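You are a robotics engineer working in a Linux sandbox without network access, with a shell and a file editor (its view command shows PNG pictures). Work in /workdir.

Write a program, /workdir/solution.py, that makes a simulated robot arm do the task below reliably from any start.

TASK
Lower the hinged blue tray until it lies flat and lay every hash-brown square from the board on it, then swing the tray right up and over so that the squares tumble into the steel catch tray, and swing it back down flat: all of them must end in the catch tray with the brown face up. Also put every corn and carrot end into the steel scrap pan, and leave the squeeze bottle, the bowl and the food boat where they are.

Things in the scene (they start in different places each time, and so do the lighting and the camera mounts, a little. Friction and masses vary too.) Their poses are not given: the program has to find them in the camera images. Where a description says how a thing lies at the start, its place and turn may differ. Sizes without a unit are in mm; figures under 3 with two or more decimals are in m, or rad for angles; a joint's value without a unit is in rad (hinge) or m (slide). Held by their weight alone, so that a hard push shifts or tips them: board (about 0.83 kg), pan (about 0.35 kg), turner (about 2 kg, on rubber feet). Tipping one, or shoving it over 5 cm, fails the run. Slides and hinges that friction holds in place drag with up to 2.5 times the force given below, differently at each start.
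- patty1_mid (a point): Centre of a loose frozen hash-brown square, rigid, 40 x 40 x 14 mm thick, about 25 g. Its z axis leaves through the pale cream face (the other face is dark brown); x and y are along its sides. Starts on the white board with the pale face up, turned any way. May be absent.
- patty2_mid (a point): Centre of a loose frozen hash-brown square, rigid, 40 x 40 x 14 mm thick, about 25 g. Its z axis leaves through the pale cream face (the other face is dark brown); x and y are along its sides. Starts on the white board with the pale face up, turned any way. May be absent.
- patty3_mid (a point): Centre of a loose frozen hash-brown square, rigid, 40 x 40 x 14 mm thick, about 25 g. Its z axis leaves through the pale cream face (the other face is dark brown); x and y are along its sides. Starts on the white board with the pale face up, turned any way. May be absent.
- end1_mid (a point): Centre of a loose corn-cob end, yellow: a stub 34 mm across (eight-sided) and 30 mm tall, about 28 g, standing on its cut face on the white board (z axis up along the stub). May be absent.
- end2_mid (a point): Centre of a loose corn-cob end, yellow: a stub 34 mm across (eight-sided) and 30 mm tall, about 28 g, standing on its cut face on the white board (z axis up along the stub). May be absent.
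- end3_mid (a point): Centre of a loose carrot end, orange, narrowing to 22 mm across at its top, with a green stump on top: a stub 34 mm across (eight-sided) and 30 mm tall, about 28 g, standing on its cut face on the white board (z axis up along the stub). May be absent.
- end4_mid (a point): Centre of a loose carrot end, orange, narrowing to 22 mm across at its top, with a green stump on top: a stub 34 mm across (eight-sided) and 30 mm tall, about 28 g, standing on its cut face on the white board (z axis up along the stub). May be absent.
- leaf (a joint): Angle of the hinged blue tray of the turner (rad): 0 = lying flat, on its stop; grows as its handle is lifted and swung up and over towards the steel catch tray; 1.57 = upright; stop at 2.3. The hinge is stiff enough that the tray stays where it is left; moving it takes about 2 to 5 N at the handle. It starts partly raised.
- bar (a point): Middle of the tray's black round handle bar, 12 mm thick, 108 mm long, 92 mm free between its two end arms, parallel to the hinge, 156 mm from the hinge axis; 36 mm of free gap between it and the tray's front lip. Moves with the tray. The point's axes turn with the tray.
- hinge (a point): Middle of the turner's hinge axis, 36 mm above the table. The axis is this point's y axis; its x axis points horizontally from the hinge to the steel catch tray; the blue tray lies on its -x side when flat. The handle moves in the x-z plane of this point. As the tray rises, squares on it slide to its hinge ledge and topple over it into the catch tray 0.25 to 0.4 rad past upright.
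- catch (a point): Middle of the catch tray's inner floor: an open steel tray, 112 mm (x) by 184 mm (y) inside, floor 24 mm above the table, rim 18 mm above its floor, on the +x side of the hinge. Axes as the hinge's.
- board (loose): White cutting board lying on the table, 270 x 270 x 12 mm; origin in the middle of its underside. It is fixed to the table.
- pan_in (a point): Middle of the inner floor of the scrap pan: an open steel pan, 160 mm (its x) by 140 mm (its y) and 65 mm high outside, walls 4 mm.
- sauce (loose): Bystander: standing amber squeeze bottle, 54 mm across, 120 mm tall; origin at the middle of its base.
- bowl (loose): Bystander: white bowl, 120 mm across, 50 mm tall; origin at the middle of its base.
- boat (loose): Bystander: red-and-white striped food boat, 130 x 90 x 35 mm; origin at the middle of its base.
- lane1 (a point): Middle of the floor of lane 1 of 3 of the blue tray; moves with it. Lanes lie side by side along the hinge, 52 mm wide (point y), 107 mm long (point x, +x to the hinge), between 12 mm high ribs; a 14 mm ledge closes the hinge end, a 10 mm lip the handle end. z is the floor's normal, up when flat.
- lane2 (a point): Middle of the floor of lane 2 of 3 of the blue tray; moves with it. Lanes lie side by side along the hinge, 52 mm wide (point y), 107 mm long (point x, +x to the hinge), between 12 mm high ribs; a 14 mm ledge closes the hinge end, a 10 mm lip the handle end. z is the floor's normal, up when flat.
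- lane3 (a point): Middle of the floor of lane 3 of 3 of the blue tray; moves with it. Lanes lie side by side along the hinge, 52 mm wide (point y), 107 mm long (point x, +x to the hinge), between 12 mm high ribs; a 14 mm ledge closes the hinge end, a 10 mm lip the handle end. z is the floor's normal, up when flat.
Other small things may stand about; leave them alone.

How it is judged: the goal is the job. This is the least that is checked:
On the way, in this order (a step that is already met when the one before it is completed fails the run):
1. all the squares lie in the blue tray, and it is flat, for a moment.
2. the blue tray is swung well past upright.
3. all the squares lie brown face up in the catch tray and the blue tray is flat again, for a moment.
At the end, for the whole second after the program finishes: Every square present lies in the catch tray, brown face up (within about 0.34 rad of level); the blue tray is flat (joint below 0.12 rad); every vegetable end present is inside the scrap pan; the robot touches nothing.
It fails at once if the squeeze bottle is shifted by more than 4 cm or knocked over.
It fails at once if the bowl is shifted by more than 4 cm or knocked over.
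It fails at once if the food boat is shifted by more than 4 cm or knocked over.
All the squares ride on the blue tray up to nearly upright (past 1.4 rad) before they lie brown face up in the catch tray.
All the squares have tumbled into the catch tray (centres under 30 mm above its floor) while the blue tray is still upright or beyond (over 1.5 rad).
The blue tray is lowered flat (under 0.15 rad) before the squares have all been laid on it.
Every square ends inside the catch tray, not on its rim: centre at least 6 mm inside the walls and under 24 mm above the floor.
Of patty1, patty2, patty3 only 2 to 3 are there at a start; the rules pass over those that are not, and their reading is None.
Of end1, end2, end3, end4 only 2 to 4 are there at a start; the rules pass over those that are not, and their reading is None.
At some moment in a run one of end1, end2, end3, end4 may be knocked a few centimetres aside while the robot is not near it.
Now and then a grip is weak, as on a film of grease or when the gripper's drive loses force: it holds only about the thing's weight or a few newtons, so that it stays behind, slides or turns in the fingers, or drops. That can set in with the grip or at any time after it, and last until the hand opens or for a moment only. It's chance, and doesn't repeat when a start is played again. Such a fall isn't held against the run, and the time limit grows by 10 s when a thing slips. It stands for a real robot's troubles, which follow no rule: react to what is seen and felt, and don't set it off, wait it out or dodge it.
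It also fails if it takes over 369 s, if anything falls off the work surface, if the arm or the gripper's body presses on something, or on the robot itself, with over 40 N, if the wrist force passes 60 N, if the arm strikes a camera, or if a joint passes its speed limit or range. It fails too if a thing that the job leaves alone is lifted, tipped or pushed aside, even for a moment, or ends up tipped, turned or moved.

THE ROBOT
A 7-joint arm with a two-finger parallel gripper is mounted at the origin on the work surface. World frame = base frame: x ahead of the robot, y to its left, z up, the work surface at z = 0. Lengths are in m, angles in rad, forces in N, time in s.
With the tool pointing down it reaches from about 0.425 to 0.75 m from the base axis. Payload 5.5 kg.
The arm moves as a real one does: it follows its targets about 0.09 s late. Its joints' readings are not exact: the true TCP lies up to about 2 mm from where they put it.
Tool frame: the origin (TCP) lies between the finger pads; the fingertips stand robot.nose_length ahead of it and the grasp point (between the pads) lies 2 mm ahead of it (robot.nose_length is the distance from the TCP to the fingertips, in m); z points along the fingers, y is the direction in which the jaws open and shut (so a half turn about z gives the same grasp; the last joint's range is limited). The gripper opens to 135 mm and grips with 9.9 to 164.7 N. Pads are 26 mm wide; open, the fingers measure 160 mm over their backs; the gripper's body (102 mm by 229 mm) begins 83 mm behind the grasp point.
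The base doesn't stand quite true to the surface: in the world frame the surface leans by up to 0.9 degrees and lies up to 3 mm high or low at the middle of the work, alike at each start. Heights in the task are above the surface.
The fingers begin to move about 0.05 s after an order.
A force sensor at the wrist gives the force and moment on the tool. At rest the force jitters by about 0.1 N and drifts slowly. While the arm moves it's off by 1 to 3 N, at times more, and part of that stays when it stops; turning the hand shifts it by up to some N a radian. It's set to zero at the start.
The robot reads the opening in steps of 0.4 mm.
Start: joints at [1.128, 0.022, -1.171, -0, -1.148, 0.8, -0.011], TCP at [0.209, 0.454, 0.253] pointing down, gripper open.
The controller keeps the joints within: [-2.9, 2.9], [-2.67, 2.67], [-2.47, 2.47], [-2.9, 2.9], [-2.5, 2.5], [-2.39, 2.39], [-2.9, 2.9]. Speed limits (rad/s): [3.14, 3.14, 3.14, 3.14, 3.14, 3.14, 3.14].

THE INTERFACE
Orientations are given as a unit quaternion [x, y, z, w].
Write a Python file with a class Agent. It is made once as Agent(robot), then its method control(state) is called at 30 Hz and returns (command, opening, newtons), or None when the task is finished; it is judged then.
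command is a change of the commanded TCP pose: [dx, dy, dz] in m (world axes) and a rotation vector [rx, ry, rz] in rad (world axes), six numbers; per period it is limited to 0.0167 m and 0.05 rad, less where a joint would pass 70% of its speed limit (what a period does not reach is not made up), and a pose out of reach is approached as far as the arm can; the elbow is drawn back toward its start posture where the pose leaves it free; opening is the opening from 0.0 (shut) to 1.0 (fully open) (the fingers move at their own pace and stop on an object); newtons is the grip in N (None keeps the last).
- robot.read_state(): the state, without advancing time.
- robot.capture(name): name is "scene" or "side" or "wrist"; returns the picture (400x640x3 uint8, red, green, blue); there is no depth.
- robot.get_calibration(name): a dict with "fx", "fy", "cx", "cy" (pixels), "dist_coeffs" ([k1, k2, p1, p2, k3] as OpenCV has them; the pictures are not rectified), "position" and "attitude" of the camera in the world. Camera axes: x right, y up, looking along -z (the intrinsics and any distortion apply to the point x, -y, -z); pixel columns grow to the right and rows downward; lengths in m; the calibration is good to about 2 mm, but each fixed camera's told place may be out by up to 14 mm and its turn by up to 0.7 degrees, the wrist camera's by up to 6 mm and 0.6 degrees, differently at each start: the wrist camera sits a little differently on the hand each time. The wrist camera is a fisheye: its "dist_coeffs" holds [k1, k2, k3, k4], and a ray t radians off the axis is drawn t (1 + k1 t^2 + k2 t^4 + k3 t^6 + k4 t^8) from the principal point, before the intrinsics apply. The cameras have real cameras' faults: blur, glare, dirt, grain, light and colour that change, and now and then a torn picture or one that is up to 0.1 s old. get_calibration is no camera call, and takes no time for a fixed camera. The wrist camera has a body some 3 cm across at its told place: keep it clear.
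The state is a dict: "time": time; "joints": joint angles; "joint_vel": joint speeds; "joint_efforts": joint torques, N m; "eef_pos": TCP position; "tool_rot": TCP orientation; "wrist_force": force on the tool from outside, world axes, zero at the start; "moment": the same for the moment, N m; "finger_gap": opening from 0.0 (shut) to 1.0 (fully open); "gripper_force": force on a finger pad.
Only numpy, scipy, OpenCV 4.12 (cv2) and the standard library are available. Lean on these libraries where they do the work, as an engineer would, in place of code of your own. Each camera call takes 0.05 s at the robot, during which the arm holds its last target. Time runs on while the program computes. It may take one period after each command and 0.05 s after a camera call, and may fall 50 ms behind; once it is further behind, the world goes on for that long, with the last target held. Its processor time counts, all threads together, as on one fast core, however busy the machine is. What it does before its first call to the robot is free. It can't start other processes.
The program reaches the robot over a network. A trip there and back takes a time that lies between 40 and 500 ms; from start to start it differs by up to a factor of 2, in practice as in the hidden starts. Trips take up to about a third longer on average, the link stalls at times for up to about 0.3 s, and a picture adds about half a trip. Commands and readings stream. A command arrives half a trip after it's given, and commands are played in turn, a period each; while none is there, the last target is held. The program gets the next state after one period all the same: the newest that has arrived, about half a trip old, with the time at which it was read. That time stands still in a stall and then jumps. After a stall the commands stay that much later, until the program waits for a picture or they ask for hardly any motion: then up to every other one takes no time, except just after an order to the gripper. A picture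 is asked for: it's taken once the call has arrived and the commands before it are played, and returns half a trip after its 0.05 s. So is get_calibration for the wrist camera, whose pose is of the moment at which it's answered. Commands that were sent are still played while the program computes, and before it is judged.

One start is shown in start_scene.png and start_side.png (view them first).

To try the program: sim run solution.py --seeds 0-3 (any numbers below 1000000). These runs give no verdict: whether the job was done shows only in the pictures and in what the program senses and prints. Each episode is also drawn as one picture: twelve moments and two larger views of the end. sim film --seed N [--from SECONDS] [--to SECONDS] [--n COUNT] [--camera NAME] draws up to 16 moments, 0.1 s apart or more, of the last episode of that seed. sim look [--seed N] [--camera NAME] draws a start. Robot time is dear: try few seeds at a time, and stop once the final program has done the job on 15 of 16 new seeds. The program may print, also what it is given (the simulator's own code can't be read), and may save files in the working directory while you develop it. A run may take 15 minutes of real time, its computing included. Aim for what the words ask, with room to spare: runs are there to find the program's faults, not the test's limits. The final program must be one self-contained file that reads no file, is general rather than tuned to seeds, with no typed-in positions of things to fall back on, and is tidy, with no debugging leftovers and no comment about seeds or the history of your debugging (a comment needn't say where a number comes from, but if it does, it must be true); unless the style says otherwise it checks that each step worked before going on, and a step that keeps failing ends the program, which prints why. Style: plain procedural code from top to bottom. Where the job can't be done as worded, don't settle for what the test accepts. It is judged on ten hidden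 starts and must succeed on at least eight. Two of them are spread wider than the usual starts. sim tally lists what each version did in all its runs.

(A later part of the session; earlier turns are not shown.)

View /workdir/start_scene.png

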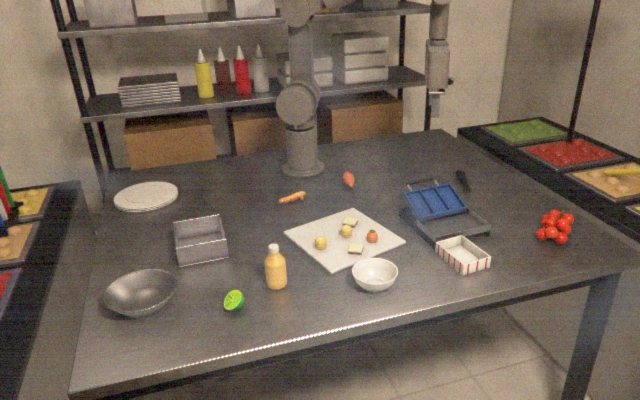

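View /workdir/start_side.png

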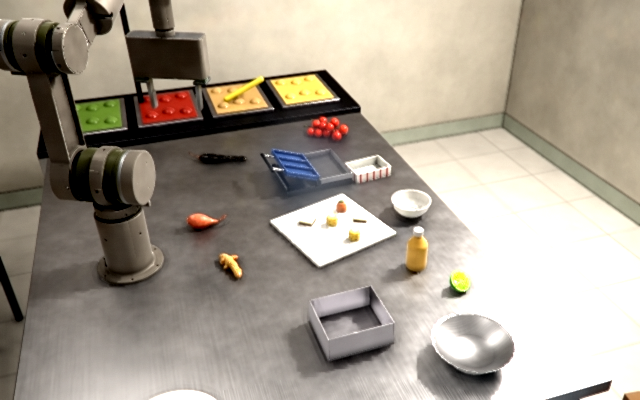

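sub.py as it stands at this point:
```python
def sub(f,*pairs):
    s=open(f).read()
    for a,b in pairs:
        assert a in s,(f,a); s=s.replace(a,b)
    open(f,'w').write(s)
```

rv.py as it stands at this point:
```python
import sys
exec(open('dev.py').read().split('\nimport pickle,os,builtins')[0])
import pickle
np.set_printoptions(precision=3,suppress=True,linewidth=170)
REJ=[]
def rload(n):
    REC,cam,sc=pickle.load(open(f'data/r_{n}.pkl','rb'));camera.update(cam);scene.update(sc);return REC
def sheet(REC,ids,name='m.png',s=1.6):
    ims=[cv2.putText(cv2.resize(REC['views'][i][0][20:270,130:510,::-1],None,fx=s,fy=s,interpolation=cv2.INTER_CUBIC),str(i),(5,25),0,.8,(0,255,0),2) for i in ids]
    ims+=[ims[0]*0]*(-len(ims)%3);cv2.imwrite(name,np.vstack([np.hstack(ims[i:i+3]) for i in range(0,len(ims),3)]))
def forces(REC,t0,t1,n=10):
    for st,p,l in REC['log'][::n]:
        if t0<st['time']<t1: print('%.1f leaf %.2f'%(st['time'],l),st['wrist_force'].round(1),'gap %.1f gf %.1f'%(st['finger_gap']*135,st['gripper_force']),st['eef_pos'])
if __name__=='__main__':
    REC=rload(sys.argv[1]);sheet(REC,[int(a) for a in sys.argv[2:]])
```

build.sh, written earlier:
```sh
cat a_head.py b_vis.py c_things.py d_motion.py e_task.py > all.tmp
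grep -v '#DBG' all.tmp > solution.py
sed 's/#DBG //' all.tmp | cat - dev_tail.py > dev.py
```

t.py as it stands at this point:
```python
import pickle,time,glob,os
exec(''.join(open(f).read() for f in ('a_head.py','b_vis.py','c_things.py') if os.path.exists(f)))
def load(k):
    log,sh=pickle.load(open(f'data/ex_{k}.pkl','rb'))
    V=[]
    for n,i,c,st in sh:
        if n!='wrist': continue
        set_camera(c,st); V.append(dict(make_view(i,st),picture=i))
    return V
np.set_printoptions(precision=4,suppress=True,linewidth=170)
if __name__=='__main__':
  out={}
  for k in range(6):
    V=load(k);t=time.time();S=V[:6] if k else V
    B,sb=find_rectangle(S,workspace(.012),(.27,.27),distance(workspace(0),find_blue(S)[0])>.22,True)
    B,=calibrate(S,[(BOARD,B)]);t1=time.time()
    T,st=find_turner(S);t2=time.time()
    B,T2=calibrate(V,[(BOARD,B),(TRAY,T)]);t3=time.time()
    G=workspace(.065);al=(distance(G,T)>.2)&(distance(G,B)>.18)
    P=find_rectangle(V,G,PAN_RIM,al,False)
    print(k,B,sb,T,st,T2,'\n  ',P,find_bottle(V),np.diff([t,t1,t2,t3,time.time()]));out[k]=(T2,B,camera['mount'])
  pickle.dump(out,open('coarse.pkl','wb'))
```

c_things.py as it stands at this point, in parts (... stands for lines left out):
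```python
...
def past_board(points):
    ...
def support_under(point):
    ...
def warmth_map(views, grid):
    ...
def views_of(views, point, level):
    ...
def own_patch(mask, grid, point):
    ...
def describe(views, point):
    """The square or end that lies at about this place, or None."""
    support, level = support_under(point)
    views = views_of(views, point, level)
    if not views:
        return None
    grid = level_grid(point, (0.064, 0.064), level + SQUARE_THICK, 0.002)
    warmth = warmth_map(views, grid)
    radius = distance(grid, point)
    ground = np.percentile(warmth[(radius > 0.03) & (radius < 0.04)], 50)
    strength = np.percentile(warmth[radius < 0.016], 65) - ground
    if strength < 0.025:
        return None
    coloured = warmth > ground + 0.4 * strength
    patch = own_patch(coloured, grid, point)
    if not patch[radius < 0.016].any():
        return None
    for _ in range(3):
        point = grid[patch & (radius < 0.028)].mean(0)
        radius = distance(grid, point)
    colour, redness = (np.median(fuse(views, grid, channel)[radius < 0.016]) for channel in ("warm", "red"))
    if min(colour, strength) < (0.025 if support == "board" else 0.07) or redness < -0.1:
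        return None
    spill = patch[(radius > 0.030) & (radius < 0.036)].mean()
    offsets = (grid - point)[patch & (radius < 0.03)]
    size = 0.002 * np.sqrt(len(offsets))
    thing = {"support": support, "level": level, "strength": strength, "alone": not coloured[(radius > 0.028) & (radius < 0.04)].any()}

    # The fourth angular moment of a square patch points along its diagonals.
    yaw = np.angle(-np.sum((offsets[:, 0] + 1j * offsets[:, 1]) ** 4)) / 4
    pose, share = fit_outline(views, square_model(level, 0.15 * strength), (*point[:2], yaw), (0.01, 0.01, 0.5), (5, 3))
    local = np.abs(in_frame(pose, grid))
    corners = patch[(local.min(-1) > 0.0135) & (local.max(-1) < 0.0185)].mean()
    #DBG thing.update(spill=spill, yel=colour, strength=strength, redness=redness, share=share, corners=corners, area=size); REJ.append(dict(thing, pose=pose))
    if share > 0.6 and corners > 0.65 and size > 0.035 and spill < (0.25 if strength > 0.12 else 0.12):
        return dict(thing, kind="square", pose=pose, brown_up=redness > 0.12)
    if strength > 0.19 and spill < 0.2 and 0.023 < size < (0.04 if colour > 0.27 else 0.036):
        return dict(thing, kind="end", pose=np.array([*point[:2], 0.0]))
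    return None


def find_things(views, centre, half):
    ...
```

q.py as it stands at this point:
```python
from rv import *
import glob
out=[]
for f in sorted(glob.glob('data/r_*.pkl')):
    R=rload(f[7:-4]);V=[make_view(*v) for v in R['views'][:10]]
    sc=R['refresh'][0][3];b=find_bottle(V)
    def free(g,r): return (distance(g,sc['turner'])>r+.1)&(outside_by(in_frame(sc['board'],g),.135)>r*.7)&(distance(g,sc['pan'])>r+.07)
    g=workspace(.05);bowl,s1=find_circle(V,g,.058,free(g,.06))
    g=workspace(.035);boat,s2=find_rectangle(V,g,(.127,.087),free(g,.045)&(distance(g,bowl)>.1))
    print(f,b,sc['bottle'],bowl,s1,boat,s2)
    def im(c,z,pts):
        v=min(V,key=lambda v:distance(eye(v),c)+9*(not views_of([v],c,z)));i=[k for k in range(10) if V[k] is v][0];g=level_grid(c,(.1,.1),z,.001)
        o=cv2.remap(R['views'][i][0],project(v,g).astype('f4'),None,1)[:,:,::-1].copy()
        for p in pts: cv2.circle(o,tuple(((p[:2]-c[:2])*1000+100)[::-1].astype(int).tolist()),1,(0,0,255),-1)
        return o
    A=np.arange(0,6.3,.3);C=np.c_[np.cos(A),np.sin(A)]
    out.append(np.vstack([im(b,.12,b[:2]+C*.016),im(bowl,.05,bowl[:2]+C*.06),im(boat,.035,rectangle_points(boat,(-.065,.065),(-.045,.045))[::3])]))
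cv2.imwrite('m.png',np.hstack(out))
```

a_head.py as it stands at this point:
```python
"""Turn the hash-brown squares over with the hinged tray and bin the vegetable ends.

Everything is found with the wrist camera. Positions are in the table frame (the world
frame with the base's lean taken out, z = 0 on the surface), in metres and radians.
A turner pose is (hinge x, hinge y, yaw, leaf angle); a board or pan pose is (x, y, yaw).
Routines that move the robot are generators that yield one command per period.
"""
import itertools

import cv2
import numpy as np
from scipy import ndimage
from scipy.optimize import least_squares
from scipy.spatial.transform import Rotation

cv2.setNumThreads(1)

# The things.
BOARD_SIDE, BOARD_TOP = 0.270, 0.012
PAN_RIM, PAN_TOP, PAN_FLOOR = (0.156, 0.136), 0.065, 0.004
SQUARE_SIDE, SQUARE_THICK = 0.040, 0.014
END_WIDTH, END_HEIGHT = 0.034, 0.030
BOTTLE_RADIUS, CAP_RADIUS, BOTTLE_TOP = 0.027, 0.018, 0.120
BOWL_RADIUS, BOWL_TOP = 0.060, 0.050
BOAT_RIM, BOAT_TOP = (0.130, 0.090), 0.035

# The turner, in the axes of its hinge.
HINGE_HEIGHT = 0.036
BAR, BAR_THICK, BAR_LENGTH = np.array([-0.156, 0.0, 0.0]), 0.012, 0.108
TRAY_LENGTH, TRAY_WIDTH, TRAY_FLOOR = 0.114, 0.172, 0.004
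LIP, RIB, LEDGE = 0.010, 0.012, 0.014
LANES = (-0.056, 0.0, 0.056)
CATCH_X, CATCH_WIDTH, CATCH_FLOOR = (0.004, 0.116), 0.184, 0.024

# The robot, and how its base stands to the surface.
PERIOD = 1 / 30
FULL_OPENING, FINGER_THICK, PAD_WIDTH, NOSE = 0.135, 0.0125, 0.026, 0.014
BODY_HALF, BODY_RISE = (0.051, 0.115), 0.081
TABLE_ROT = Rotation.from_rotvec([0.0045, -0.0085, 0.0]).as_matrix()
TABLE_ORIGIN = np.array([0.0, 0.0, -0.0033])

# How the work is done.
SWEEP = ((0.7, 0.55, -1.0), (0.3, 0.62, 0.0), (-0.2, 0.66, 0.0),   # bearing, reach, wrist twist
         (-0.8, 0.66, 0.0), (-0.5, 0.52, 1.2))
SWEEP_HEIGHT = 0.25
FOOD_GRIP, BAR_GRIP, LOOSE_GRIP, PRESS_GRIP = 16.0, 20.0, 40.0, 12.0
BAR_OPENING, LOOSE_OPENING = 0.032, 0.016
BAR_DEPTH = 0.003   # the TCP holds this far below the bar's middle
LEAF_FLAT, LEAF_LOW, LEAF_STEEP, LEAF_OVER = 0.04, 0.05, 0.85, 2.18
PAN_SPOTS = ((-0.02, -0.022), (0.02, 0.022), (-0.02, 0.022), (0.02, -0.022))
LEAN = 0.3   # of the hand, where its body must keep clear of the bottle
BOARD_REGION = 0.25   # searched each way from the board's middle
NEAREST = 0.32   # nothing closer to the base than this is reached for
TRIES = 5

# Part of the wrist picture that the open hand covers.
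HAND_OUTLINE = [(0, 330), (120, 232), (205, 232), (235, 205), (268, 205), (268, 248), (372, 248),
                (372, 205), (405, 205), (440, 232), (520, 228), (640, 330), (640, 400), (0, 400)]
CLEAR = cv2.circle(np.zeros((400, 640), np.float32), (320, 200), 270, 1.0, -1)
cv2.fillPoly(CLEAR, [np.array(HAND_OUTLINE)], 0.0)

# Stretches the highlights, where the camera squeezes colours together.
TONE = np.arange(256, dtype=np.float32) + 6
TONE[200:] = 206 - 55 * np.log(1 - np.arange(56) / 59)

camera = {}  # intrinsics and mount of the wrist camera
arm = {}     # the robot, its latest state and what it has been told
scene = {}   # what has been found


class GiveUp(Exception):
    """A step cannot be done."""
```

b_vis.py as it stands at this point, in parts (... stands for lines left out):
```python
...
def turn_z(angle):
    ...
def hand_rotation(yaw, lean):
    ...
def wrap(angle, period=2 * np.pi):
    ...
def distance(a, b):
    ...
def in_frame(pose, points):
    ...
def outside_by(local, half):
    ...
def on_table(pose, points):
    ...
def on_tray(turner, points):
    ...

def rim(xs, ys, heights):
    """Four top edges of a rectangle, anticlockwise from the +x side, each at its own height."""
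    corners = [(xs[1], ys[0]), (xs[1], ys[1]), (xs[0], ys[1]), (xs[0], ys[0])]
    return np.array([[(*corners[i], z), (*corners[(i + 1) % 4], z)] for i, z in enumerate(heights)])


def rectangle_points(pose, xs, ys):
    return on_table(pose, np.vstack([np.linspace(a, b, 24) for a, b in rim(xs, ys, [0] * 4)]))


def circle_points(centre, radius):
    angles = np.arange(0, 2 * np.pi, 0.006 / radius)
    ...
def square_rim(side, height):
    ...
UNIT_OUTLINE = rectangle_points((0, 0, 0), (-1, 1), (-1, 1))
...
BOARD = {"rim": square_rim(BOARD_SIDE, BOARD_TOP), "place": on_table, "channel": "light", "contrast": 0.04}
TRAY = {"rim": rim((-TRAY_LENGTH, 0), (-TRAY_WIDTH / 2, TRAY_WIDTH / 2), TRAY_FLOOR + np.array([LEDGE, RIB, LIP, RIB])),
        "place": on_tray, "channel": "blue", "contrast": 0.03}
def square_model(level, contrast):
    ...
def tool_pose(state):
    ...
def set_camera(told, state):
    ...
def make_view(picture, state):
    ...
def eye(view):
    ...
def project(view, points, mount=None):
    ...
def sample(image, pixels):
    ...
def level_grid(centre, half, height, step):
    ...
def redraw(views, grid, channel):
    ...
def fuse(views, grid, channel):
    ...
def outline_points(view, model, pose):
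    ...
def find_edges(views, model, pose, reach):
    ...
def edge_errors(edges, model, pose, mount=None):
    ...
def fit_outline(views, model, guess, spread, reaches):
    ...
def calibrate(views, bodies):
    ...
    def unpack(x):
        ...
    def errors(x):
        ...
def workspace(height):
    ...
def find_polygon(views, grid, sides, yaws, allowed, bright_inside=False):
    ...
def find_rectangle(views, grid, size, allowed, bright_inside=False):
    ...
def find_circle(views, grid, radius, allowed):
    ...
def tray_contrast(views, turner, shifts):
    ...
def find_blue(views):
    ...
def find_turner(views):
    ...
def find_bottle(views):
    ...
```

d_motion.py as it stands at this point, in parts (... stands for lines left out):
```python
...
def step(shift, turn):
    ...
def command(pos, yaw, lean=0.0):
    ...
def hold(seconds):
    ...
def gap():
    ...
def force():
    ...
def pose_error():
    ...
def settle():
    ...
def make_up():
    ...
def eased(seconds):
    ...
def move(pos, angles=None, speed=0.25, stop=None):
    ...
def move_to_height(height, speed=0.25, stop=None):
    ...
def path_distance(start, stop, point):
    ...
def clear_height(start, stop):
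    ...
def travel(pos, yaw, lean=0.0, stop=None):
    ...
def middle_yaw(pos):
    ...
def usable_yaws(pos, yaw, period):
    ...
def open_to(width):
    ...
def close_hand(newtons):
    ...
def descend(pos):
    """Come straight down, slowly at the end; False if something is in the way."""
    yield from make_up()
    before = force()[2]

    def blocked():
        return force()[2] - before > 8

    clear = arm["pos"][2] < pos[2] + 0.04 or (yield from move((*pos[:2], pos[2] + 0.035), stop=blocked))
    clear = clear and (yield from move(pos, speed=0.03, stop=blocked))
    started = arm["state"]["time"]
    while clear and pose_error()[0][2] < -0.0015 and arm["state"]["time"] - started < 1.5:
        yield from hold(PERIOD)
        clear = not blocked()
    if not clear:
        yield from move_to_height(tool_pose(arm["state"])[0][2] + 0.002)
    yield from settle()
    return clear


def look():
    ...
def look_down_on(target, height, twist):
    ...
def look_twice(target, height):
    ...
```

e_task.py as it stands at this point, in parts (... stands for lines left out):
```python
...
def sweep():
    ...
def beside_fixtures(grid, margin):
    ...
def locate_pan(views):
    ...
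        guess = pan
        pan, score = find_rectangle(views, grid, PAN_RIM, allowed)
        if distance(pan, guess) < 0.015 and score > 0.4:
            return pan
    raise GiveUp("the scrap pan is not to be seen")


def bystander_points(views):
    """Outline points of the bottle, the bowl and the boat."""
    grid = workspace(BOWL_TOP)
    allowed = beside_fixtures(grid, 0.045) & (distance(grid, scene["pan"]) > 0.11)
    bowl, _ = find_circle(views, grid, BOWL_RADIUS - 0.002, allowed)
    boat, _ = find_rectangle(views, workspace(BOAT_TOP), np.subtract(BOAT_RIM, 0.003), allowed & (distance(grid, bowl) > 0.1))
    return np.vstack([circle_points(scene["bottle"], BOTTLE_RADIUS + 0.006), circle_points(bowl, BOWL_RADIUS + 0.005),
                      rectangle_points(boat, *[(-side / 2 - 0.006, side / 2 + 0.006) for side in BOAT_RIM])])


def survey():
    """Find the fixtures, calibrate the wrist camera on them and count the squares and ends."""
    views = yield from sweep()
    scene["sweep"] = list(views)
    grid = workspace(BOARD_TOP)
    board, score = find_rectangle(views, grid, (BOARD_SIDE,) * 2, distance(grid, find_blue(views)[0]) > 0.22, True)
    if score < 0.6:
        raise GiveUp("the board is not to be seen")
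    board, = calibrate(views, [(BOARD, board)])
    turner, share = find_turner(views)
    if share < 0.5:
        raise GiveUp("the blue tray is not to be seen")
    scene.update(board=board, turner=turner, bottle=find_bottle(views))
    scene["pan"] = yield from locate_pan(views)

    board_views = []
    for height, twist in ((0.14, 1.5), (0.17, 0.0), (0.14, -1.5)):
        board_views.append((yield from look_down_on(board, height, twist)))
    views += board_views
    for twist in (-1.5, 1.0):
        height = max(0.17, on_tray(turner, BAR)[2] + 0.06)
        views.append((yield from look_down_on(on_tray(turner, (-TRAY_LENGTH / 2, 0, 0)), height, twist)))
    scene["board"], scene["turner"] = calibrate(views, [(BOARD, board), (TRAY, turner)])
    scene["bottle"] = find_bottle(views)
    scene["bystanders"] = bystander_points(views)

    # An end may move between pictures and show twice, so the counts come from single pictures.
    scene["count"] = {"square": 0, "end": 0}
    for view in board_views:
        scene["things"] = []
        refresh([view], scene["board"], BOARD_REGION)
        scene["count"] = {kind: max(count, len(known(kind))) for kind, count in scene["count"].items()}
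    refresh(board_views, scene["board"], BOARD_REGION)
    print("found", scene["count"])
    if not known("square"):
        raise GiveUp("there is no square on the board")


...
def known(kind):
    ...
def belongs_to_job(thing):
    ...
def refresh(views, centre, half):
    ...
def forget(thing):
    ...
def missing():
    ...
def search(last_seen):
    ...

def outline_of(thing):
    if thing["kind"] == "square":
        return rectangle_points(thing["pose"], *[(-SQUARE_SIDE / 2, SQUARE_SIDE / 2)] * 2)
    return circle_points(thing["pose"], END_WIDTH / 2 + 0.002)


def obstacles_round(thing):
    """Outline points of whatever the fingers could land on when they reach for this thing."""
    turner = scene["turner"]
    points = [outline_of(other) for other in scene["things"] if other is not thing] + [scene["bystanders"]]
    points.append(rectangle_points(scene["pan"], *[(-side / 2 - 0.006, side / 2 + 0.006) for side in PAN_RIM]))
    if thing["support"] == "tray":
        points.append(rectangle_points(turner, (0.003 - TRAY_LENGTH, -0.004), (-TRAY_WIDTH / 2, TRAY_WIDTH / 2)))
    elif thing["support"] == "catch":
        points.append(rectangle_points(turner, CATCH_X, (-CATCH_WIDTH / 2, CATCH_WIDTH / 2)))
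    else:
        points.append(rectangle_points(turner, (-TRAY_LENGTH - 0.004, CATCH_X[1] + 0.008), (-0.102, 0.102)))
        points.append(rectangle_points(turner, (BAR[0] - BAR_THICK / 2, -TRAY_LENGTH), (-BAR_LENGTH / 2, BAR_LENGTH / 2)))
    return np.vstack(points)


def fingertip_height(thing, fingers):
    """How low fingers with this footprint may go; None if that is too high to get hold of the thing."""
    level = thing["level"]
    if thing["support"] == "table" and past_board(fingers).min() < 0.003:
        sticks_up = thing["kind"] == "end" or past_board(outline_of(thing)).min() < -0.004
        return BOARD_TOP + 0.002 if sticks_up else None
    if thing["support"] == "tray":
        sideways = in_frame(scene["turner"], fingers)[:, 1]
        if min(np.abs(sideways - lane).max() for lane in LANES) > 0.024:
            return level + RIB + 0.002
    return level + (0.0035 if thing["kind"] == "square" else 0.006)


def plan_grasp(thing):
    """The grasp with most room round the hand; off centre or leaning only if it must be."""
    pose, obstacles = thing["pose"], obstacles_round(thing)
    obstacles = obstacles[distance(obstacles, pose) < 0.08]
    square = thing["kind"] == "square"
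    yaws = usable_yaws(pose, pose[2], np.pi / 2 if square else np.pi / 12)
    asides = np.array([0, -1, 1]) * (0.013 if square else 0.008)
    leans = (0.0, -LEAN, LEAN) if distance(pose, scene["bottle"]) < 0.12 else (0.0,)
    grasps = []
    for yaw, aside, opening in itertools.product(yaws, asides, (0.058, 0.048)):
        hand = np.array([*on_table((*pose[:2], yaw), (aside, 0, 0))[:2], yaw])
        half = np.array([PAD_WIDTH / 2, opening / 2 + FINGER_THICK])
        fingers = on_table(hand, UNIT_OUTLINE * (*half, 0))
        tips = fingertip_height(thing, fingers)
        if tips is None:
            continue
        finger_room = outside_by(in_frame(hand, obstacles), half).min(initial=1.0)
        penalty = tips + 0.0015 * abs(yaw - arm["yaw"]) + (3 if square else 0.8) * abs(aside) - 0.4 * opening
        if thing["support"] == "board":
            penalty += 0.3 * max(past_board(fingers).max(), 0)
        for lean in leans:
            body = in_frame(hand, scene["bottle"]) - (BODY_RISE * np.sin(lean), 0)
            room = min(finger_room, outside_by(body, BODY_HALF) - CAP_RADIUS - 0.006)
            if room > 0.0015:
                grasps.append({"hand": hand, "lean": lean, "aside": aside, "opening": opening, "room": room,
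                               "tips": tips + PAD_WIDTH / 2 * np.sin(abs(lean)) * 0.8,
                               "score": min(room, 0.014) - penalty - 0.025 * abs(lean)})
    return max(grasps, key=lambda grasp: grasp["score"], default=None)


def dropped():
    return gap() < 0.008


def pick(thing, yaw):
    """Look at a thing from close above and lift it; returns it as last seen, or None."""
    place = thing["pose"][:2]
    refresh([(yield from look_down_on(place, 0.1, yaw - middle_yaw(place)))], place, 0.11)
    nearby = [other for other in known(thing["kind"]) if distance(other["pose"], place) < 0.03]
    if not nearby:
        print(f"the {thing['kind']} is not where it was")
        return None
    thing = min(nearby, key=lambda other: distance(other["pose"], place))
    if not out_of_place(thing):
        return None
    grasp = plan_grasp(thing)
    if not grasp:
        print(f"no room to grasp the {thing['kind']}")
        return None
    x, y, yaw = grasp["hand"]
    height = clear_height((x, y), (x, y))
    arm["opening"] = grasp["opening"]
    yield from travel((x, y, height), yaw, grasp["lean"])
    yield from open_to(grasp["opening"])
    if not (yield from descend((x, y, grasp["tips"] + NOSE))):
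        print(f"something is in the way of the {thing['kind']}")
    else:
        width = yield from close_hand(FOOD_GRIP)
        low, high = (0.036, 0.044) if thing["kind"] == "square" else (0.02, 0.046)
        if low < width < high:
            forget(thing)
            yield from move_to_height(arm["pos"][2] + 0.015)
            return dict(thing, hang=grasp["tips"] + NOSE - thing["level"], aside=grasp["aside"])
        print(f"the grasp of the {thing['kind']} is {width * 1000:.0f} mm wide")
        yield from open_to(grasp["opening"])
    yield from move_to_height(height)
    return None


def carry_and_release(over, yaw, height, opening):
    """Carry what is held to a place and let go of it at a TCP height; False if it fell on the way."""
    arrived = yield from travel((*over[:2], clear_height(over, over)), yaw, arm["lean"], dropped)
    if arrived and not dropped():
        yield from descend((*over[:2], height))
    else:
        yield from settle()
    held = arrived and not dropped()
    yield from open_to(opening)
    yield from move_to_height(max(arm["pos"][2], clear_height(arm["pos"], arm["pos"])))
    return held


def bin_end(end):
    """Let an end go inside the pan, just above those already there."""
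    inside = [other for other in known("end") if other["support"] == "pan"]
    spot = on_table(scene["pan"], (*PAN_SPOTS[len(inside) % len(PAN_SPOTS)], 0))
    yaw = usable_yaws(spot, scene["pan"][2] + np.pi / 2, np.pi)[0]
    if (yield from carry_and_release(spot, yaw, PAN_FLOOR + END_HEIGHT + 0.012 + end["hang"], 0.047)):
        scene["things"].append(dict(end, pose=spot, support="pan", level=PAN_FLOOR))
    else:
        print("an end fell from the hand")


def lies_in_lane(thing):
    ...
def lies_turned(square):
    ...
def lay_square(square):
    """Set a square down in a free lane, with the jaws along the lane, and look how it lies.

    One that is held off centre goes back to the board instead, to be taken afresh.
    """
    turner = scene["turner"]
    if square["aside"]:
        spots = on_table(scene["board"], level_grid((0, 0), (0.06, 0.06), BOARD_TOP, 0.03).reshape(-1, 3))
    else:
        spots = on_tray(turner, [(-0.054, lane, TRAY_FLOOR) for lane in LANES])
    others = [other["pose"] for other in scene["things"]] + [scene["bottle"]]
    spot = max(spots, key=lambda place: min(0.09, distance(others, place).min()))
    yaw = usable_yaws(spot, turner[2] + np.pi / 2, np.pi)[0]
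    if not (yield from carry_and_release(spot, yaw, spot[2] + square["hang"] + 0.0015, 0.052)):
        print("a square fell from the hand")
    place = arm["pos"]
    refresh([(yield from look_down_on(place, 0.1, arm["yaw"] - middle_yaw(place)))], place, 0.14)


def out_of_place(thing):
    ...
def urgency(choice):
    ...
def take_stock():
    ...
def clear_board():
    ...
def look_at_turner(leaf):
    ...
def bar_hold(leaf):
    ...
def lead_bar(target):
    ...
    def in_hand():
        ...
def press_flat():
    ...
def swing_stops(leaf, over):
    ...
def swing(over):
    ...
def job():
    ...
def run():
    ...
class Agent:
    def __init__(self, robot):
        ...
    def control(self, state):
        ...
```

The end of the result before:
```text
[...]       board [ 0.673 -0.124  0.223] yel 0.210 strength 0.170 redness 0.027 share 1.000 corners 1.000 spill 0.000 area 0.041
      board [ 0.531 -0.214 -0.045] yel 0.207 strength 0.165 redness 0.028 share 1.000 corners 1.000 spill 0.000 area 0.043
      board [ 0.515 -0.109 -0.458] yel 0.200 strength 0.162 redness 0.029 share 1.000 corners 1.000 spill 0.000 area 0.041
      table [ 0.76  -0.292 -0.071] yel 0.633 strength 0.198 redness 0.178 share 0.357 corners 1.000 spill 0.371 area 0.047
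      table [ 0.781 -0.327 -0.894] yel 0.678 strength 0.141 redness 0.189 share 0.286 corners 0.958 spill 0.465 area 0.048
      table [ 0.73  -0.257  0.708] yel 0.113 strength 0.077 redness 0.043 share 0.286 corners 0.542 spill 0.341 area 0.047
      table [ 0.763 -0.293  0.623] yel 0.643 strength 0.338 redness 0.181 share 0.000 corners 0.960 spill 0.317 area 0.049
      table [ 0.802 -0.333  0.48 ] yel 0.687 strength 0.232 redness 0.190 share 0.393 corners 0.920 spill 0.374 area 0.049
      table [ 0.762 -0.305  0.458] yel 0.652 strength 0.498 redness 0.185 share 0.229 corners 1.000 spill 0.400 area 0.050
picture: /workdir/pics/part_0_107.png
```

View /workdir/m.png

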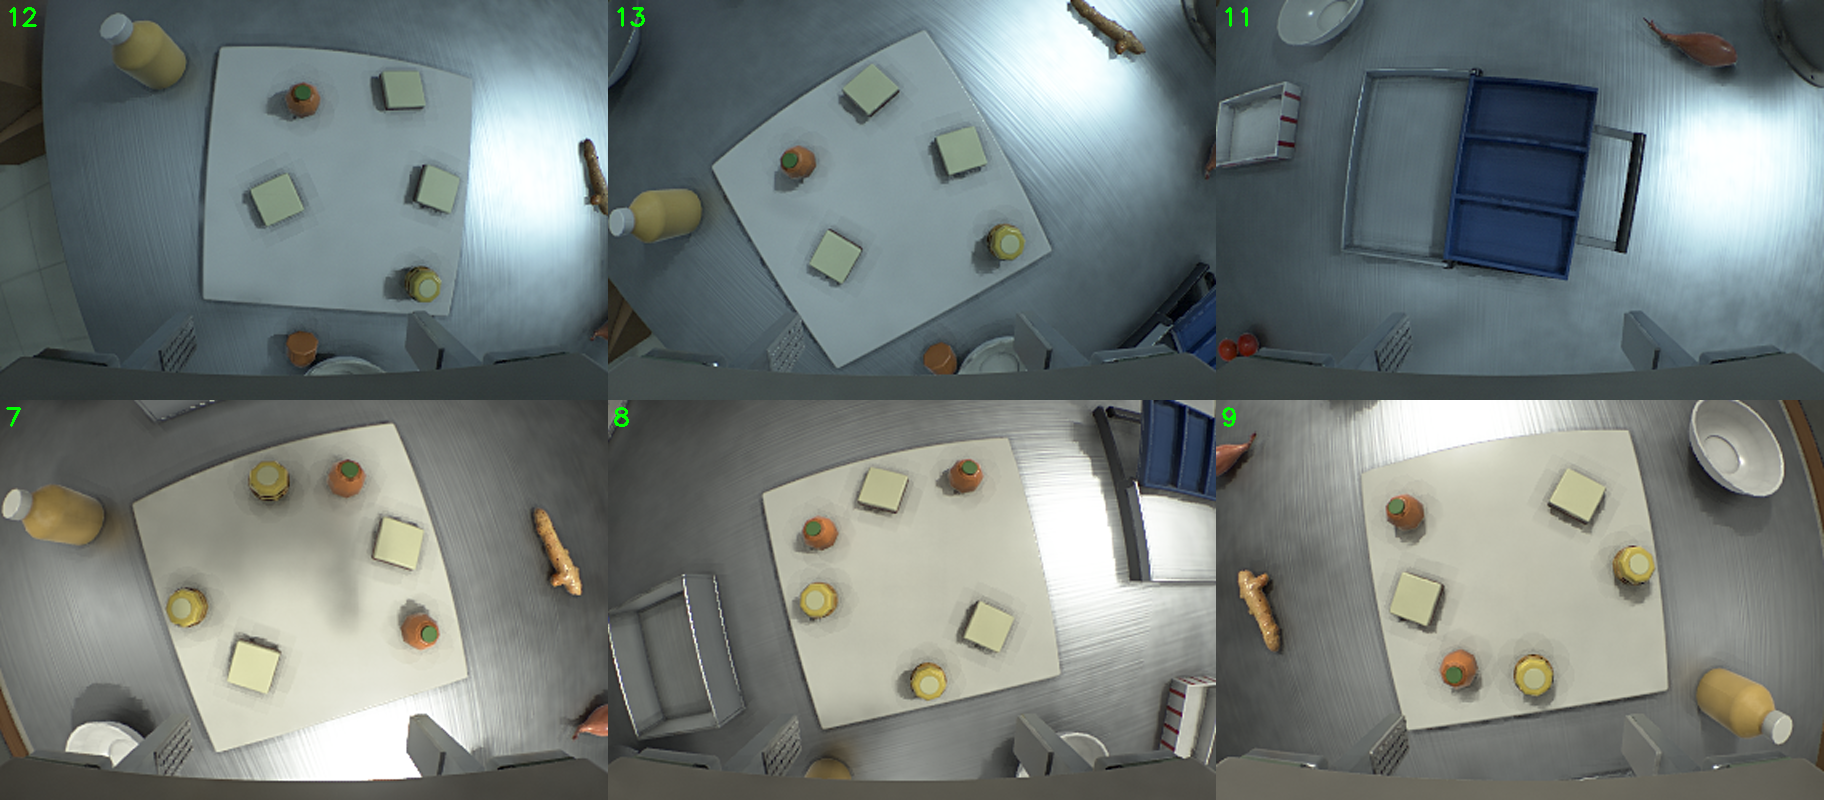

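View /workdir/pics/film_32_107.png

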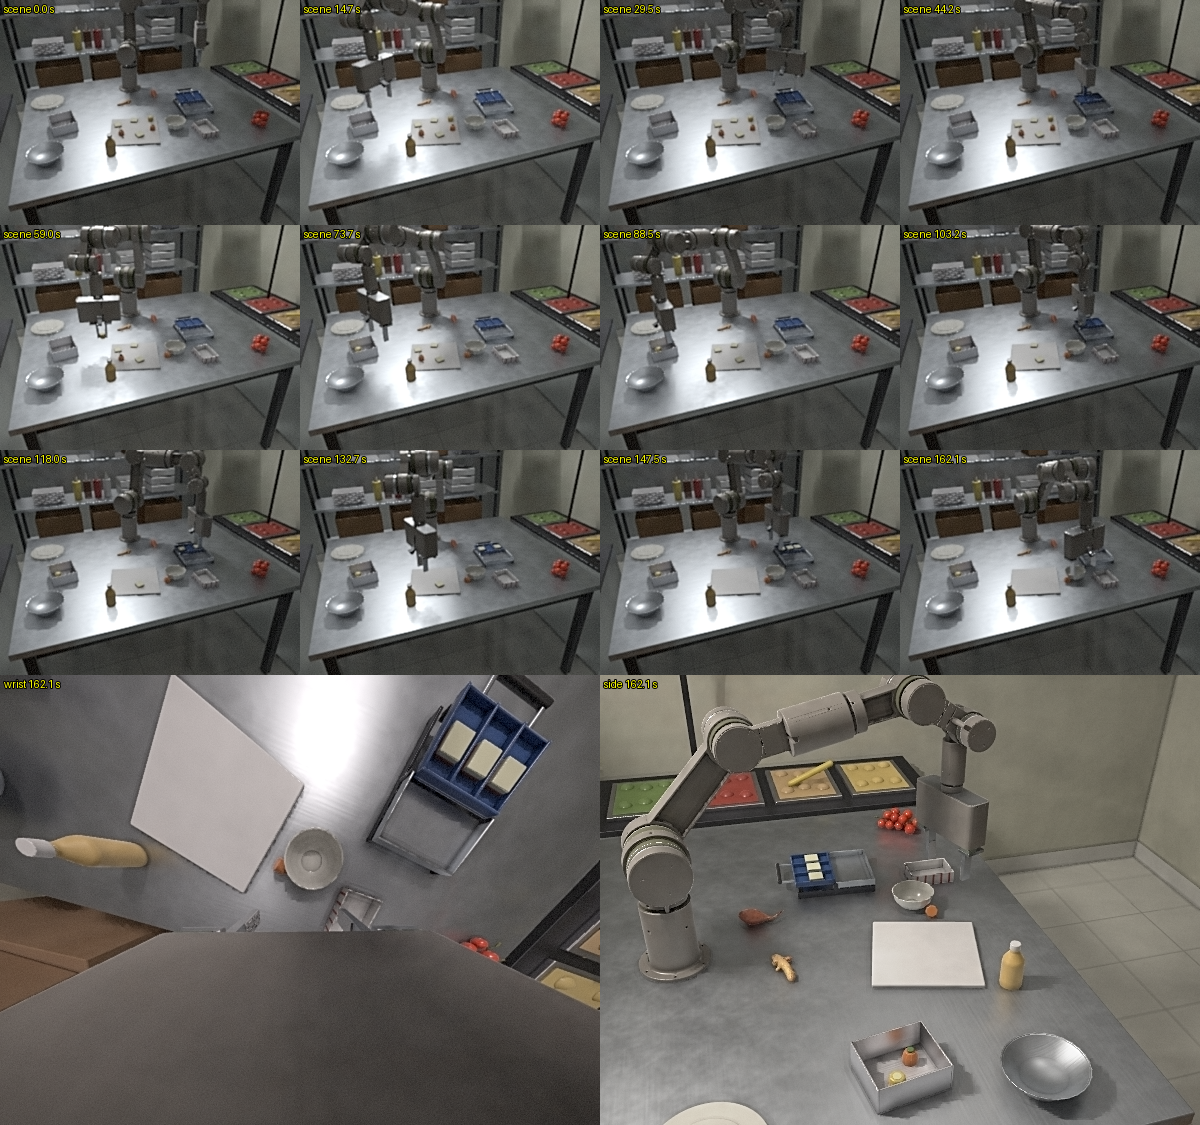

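```bash
cd /workdir; python3 - <<'E'
from sub import sub
sub('c_things.py',("range(24)","range(40)"),('''    thing = {"support"''','''    slope = np.hypot(*np.gradient(warmth))[patch & ~ndimage.binary_erosion(patch)]
    sharpness = np.median(slope) / strength
    thing = {"support"'''),("thing.update(spill=spill,","thing.update(sharp=sharpness, spill=spill,"))
E
sh build.sh; cat > q.py <<'E'
from rv import *
import glob
rows=[]
for f in sorted(glob.glob('data/r_*.pkl')):
    R=rload(f[7:-4]);V=[make_view(*v) for v in R['views']];scene['sweep']=V[:5]
    for ids,c,h,sc,t in R['refresh']:
        scene.update(sc);REJ.clear();th=find_things([V[i] for i in ids],c,h)
        rows+=[(t['kind'],t['support'],t['sharp']) for t in th if belongs_to_job(t)]
        for t in th:
            if belongs_to_job(t) and t['sharp']<.13: print(f,ids,t['kind'],t['support'],t['pose'],t['sharp'],t['strength'],min(distance(eye(V[i]),t['pose']) for i in ids))
        rows+=[('refl','',t['sharp']) for t in REJ if .035<distance(t['pose'],sc['bottle'])<.065 and .15<t['strength'] and t['yel']<.35 and t['redness']>.05 and t['support']=='table']
for k in sorted({r[:2] for r in rows}): 
    a=[r[2] for r in rows if r[:2]==k];print(k,len(a),np.percentile(a,[0,2,10,50,90,100]))
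E
python3 q.py
```

```text
data/r_809378.pkl [27] square tray [ 0.482  0.278 -0.111] 0.024140652 0.26862216 0.08506921543273026
data/r_830717.pkl [19] square tray [0.488 0.403 0.065] 0.042595305 0.28883207 0.019375293989740524
('end', 'board') 209 [0.204 0.239 0.265 0.323 0.358 0.396]
('end', 'pan') 70 [0.169 0.188 0.25  0.324 0.351 0.363]
('end', 'table') 9 [0.173 0.187 0.243 0.283 0.303 0.332]
('refl', '') 3 [0.111 0.111 0.112 0.117 0.131 0.134]
('square', 'board') 219 [0.167 0.242 0.281 0.306 0.339 0.384]
('square', 'catch') 36 [0.248 0.262 0.27  0.284 0.296 0.306]
('square', 'table') 5 [0.306 0.307 0.309 0.324 0.382 0.42 ]
('square', 'tray') 62 [0.024 0.068 0.245 0.32  0.329 0.525]
```

```bash
cd /workdir; python3 - <<'E'
from sub import sub
sub('c_things.py',('''    if strength > 0.19 and spill < 0.2 and 0.023 < size < (0.04 if colour > 0.27 else 0.036):
''','''    # Reflections in the steel are as large and as coloured as an end, but their edges are soft.
    if strength > 0.19 and sharpness > 0.155 and spill < 0.2 and 0.023 < size < (0.04 if colour > 0.27 else 0.036):
'''))
sub('a_head.py',("BOWL_RADIUS, BOWL_TOP = 0.060, 0.050","BOWL_RADIUS, BOWL_TOP = 0.060, 0.050\nBOWL_PROFILE = ((0.045, 0.0), (0.055, 0.02), (BOWL_RADIUS, BOWL_TOP))   # radius and height, on the wide side"),
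("LEAN = 0.3   # of the hand, where its body must keep clear of the bottle","LEANS = (0.0, -0.25, 0.25, -0.4, 0.4)   # of the hand, to keep clear of something tall"))
sub('b_vis.py',('''def rectangle_points(pose, xs, ys):
    return on_table(pose, np.vstack([np.linspace(a, b, 24) for a, b in rim(xs, ys, [0] * 4)]))


def circle_points(centre, radius):
    angles = np.arange(0, 2 * np.pi, 0.006 / radius)
    return (centre[0], centre[1], 0) +''','''def rectangle_points(pose, xs, ys, height=0.0):
    return on_table(pose, np.vstack([np.linspace(a, b, 24) for a, b in rim(xs, ys, [height] * 4)]))


def circle_points(centre, radius, height=0.0):
    angles = np.arange(0, 2 * np.pi, 0.006 / radius)
    return (centre[0], centre[1], height) +'''))
sub('d_motion.py',('"""Come straight down, slowly','"""Come down in a straight line, slowly'),
('''    clear = arm["pos"][2] < pos[2] + 0.04 or (yield from move((*pos[:2], pos[2] + 0.035), stop=blocked))
''','''    back = arm["pos"] - pos
    clear = back[2] < 0.04 or (yield from move(pos + back * 0.035 / back[2], stop=blocked))
'''))
s=open('e_task.py').read()
i=s.index('def bystander_points');j=s.index('def survey')
s=s[:i]+'''def locate_bystanders(views):
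    scene["bottle"] = find_bottle(views)
    grid = workspace(BOWL_TOP)
    allowed = beside_fixtures(grid, 0.045) & (distance(grid, scene["pan"]) > 0.11)
    scene["bowl"], _ = find_circle(views, grid, BOWL_RADIUS - 0.002, allowed)
    allowed &= distance(grid, scene["bowl"]) > 0.1
    scene["boat"], _ = find_rectangle(views, workspace(BOAT_TOP), np.subtract(BOAT_RIM, 0.003), allowed)


'''+s[j:]
i=s.index('def obstacles_round');j=s.index('def fingertip_height')
s=s[:i]+'''def obstacles_round(thing):
    """Points on whatever the fingers could meet when they reach for this thing, with some margin."""
    turner = scene["turner"]
    points = [circle_points(scene["bowl"], radius + 0.004, height) for radius, height in BOWL_PROFILE]
    walls = [(outline_of(other), other["level"] + END_HEIGHT) for other in scene["things"] if other is not thing]
    walls.append((circle_points(scene["bottle"], BOTTLE_RADIUS + 0.006), BOTTLE_TOP))
    for name, size, top in (("pan", PAN_RIM, PAN_TOP), ("boat", BOAT_RIM, BOAT_TOP)):
        walls.append((rectangle_points(scene[name], *[(-side / 2 - 0.006, side / 2 + 0.006) for side in size]), top))
    if thing["support"] == "tray":
        parts = [((0.003 - TRAY_LENGTH, -0.004), TRAY_WIDTH)]
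    elif thing["support"] == "catch":
        parts = [(CATCH_X, CATCH_WIDTH)]
    else:
        parts = [((-TRAY_LENGTH - 0.004, CATCH_X[1] + 0.008), CATCH_WIDTH + 0.02),
                 ((BAR[0] - BAR_THICK / 2, -TRAY_LENGTH), BAR_LENGTH)]
    walls += [(rectangle_points(turner, xs, (-width / 2, width / 2)), HINGE_HEIGHT + TRAY_FLOOR + LEDGE) for xs, width in parts]
    points += [outline + (0, 0, height) for outline, top in walls for height in (0, top / 2, top)]
    points = np.vstack(points)
    return points[distance(points, thing["pose"]) < 0.1]


def room_round(hand, lean, tips, half, points):
    """Least distance of points from a part of the hand that comes in along its own leaning axis."""
    local = in_frame(hand, points)
    local[:, 0] = (local[:, 0] - np.maximum(points[:, 2] - tips, 0) * np.tan(lean)) * np.cos(lean)
    return outside_by(local, half).min(initial=1.0)


'''+s[j:]
i=s.index('def plan_grasp');j=s.index('def dropped')
s=s[:i]+'''def plan_grasp(thing):
    """The grasp with most room round the hand, off centre or leaning only if it must be; or None."""
    pose, obstacles = thing["pose"], obstacles_round(thing)
    cap = np.vstack([circle_points(scene["bottle"], CAP_RADIUS + 0.006, BOTTLE_TOP - drop) for drop in (0, 0.02)])
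    square = thing["kind"] == "square"
    yaws = usable_yaws(pose, pose[2], np.pi / 2 if square else np.pi / 12)
    asides = np.array([0, -1, 1]) * (0.013 if square else 0.008)
    leans = LEANS if min(distance(pose, scene[name]) for name in ("bottle", "bowl")) < 0.13 else LEANS[:1]
    grasps = []
    for yaw, aside, opening in itertools.product(yaws, asides, (0.058, 0.048)):
        hand = np.array([*on_table((*pose[:2], yaw), (aside, 0, 0))[:2], yaw])
        half = np.array([PAD_WIDTH / 2, opening / 2 + FINGER_THICK])
        fingers = on_table(hand, UNIT_OUTLINE * (*half, 0))
        lowest = fingertip_height(thing, fingers)
        if lowest is None:
            continue
        penalty = lowest + 0.0015 * abs(yaw - arm["yaw"]) + (3 if square else 1.2) * abs(aside) - 0.4 * opening
        if thing["support"] == "board":
            penalty += 0.3 * max(past_board(fingers).max(), 0)
        for lean in leans:
            tips = lowest + 0.4 * PAD_WIDTH * np.sin(abs(lean))
            room = min(room_round(hand, lean, tips, half, obstacles), room_round(hand, lean, tips, BODY_HALF, cap))
            if room > 0.0015:
                grasps.append({"hand": hand, "tips": tips, "lean": lean, "aside": aside, "opening": opening, "room": room,
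                               "score": min(room, 0.014) - penalty - (0.08 if square else 0.025) * abs(lean)})
    return max(grasps, key=lambda grasp: grasp["score"], default=None)


def on_approach(grasp, height):
    """The TCP's place at this height on the hand's axis through the grasp."""
    return on_table(grasp["hand"], ((height - grasp["tips"]) * np.tan(grasp["lean"]), 0, height))


def draw_out(thing):
    """Lift what is held a little, slanting away from the bowl if it lies under its rim."""
    away = thing["pose"][:2] - scene["bowl"][:2]
    covered = max(BOWL_RADIUS + 0.028 - np.linalg.norm(away), 0)
    yield from move(arm["pos"] + (*(covered * away / np.linalg.norm(away)), max(covered, 0.015)), speed=0.05)


'''+s[j:]
open('e_task.py','w').write(s)
sub('e_task.py',('''    scene["bottle"] = find_bottle(views)
    scene["bystanders"] = bystander_points(views)
''','''    locate_bystanders(views)
'''),('past_board(fingers).min() < 0.003','past_board(fingers).min() < (0.003 if thing["kind"] == "square" else 0.006)'),
('''    x, y, yaw = grasp["hand"]
    height = clear_height((x, y), (x, y))
    arm["opening"] = grasp["opening"]
    yield from travel((x, y, height), yaw, grasp["lean"])
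    yield from open_to(grasp["opening"])
    if not (yield from descend((x, y, grasp["tips"] + NOSE))):''','''    above = on_approach(grasp, clear_height(thing["pose"], thing["pose"]))
    goal = on_approach(grasp, grasp["tips"] + NOSE * np.cos(grasp["lean"]))
    arm["opening"] = grasp["opening"]
    yield from travel(above, grasp["hand"][2], grasp["lean"])
    yield from open_to(grasp["opening"])
    if not (yield from descend(goal)):'''),
('''            yield from move_to_height(arm["pos"][2] + 0.015)
            return dict(thing, hang=grasp["tips"] + NOSE - thing["level"], aside=grasp["aside"])''','''            yield from draw_out(thing)
            if grasp["lean"]:
                yield from move(arm["pos"] + above - goal, stop=dropped)
            return dict(thing, hang=goal[2] - thing["level"], aside=grasp["aside"])'''),
('''    yield from move_to_height(height)
    return None''','''    yield from move(above)
    return None'''),
('def carry_and_release(over, yaw, height, opening):','def carry_and_release(over, yaw, lean, height, opening):'),
('yaw, arm["lean"], dropped)','yaw, lean, dropped)'),
('carry_and_release(spot, yaw, PAN_FLOOR','carry_and_release(spot, yaw, 0.0, PAN_FLOOR'),
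('carry_and_release(spot, yaw, spot[2]','carry_and_release(spot, yaw, arm["lean"], spot[2]'),
('''    others = [other["pose"] for other in scene["things"]] + [scene["bottle"]]
    spot = max(spots, key=lambda place: min(0.09, distance(others, place).min()))
''','''    spot = max(spots, key=lambda place: min(0.09, distance(place, scene["bottle"]) - 0.1,
                                            *(distance(place, other["pose"]) for other in scene["things"])))
'''))
sub('b_vis.py',('''def rectangle_points(pose, xs, ys, height=0.0):''','def rectangle_points(pose, xs, ys):'),('[height] * 4)]))','[0] * 4)]))'))
E
sh build.sh; sed -i 's/^_A=Agent/_pg=pick\ndef pick(t,y):\n    r=yield from _pg(t,y)\n    if arm["lean"] or (r and r["aside"]): print("   lean",arm["lean"],r)\n    return r\n_A=Agent/' dev_tail.py; sh build.sh; sim run dev.py --seeds 107,10 | grep -v "lead\|lanes" | sed 's/e@pan([^)]*)/P/g;s/@board//g' | cut -c1-300
```

```text
seed 107: ran (196.78 s, 1.57 s of it while the program computed)
  peaks (forces smoothed over 0.04 s; joint_speed as a share of its limit): {'wrist_N': 42.68, 'joint_speed': 0.45}
  printed:
    32.8    [7] e(0.641,-0.038) e(0.629,-0.215) e(0.544,-0.019) s(0.530,-0.214) s(0.672,-0.124) s(0.514,-0.110)
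    32.8    [8] e(0.641,-0.038) e(0.629,-0.214) e(0.544,-0.016) s(0.672,-0.124) s(0.530,-0.214) s(0.514,-0.109)
    32.8    [9] e(0.630,-0.215) e(0.641,-0.038) e(0.544,-0.015) s(0.673,-0.124) s(0.514,-0.109)
    32.8    [7, 8, 9] e(0.641,-0.038) e(0.629,-0.215) e(0.544,-0.015) s(0.672,-0.124) s(0.530,-0.214) s(0.514,-0.109)
    32.8 found {'square': 3, 'end': 3}
    46.0    press -5.5 [-5.9  2.8 15.2]
    51.5    turner [ 0.454   0.301  -0.0687  0.05  ] -> [ 0.4551  0.2996 -0.0615  0.0205]
    51.5 the tray stands at 0.02 rad
    54.2    [14] e(0.545,-0.019) s(0.515,-0.110) s(0.673,-0.125) e(0.629,-0.215) s(0.530,-0.214)
    69.8    [15, 16] P s(0.515,-0.110) s(0.673,-0.125) e(0.629,-0.215) s(0.530,-0.214)
    73.0    [17, 18] P s(0.515,-0.110) s(0.673,-0.125) e(0.629,-0.215) s(0.530,-0.214)
    77.3    [19, 20] e(0.629,-0.215) s(0.531,-0.213) s(0.673,-0.123) s(0.515,-0.108) P
    81.4    [21, 22] e@table(0.679,0.034) e(0.629,-0.216) s(0.672,-0.125) s(0.531,-0.214) s(0.514,-0.110) P
    83.3    [23] e(0.630,-0.215) s(0.672,-0.124) s(0.531,-0.214) s(0.514,-0.110) e@table(0.679,0.034) P
    96.7    [24] e@table(0.678,0.032) s(0.672,-0.124) s(0.531,-0.214) s(0.514,-0.110) P P
    102.4    lean -0.25 {'support': 'table', 'level': 0.0, 'strength': np.float32(1.0827711), 'alone': True, 'sharp': np.float32(0.25915194), 'spill': np.float64(0.0), 'yel': np.float32(1.04434), 'redness': np.float32(0.46559313), 'share': np.float64(0.2857142857142857), 'corners': np.float64(0.16),
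    109.4    [25] s(0.515,-0.108) s(0.531,-0.213) s(0.672,-0.124) P P P
    121.2    [26] s@tray(0.399,0.248) s(0.515,-0.108) s(0.672,-0.124) P P P
    123.8    [27] s(0.515,-0.109) s@tray(0.399,0.248) s(0.672,-0.124) P P P
    135.7    [28] s@tray(0.399,0.248) s@tray(0.406,0.359) s(0.672,-0.124) P P P
    139.7    [29] s(0.671,-0.124) s@tray(0.399,0.248) s@tray(0.406,0.359) P P P
    153.0    [30] s@tray(0.399,0.248) s@tray(0.406,0.360) s@tray(0.403,0.304) P P P
    159.2    [31, 32] P P P s@tray(0.399,0.248) s@tray(0.406,0.360) s@tray(0.403,0.304)
    164.4    [33, 34] P P P s@tray(0.399,0.248) s@tray(0.406,0.360) s@tray(0.403,0.304)
    189.4 the bar is not in the hand
    194.8    turner [ 0.4551  0.2996 -0.0615  0.05  ] -> [ 0.4562  0.2984 -0.054   0.0197]
    194.8 the tray stands at 0.02 rad
    194.8    [35, 36] sB@catch(0.504,0.352) sB@catch(0.501,0.296) sB@catch(0.497,0.240) P P P
    194.8 done: 3 squares turned, 3 ends in the pan
    194.8 final [array([45., 56.]), array([45.,  0.]), array([ 44., -56.])]
    194.8 data/r_836911.pkl
seed 10: ran (177.95 s, 1.49 s of it while the program computed)
  peaks (forces smoothed over 0.04 s; joint_speed as a share of its limit): {'wrist_N': 29.22, 'joint_speed': 0.44}
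  printed:
    32.2    [7] e@table(0.693,-0.183) e(0.424,-0.122) e(0.403,-0.184) s(0.554,-0.067) s(0.532,-0.137) s(0.548,-0.235)
    32.2    [8] e@table(0.693,-0.182) e(0.425,-0.122) e(0.404,-0.184) s(0.532,-0.136) s(0.553,-0.067) s(0.548,-0.234)
    32.2    [9] e@table(0.693,-0.182) e(0.424,-0.122) e(0.403,-0.183) s(0.532,-0.136) s(0.554,-0.066) s(0.548,-0.234)
    32.2    [7, 8, 9] e@table(0.693,-0.183) e(0.424,-0.122) e(0.403,-0.184) s(0.554,-0.067) s(0.532,-0.136) s(0.548,-0.234)
    32.2 found {'square': 3, 'end': 3}
    44.9    press -3.3 [-0.4 -6.3 15.5]
    50.1    turner [ 0.4527  0.3046 -0.041   0.05  ] -> [ 0.4535  0.3034 -0.0357  0.0204]
    50.1 the tray stands at 0.02 rad
    53.0    [14] e(0.425,-0.122) e(0.406,-0.185) s(0.550,-0.235) e@table(0.693,-0.183) s(0.554,-0.067) s(0.532,-0.136)
    64.8    [15] e(0.406,-0.183) s(0.533,-0.136) s(0.550,-0.235) e@table(0.693,-0.183) s(0.554,-0.067) P
    77.3    [16] e@table(0.692,-0.183) s(0.533,-0.136) s(0.550,-0.235) s(0.554,-0.067) P P
    83.5    lean 0.25 {'support': 'table', 'level': 0.0, 'strength': np.float32(1.1368189), 'alone': True, 'sharp': np.float32(0.25622064), 'spill': np.float64(0.0), 'yel': np.float32(1.1200184), 'redness': np.float32(0.47382063), 'share': np.float64(0.39285714285714285), 'corners': np.float64(0.12)
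    91.1    [17] s(0.532,-0.136) s(0.548,-0.234) s(0.554,-0.067) P P P
    103.5    [18] s@tray(0.399,0.250) s(0.532,-0.136) s(0.554,-0.067) P P P
    105.9    [19] s(0.531,-0.137) s(0.553,-0.067) s@tray(0.399,0.250) P P P
    117.3    [20] s@tray(0.399,0.250) s@tray(0.403,0.362) s(0.531,-0.137) P P P
    120.2    [21] s(0.532,-0.136) s@tray(0.399,0.250) s@tray(0.403,0.362) P P P
    131.6    [22] s@tray(0.399,0.251) s@tray(0.401,0.306) s@tray(0.403,0.363) P P P
    137.4    [23, 24] P P P s@tray(0.399,0.251) s@tray(0.401,0.306) s@tray(0.403,0.363)
    141.6    [25, 26] P P P s@tray(0.399,0.251) s@tray(0.401,0.306) s@tray(0.403,0.363)
    170.8    press 0.9 [ 1.3 -4.7 15.2]
    176.0    turner [ 0.4535  0.3034 -0.0357  0.05  ] -> [ 0.4541  0.3029 -0.0296  0.0159]
    176.0 the tray stands at 0.02 rad
    176.0    [27, 28] sB@catch(0.495,0.246) sB@catch(0.498,0.357) sB@catch(0.497,0.302) P P P
    176.0 done: 3 squares turned, 3 ends in the pan
    176.0 final [array([ 43., -56.]), array([43., 56.]), array([43.,  0.])]
    176.0 data/r_812897.pkl
seed 10 drawn, picture: /workdir/pics/film_36_10.png
seed 107 drawn, picture: /workdir/pics/film_36_107.png
2 run
```

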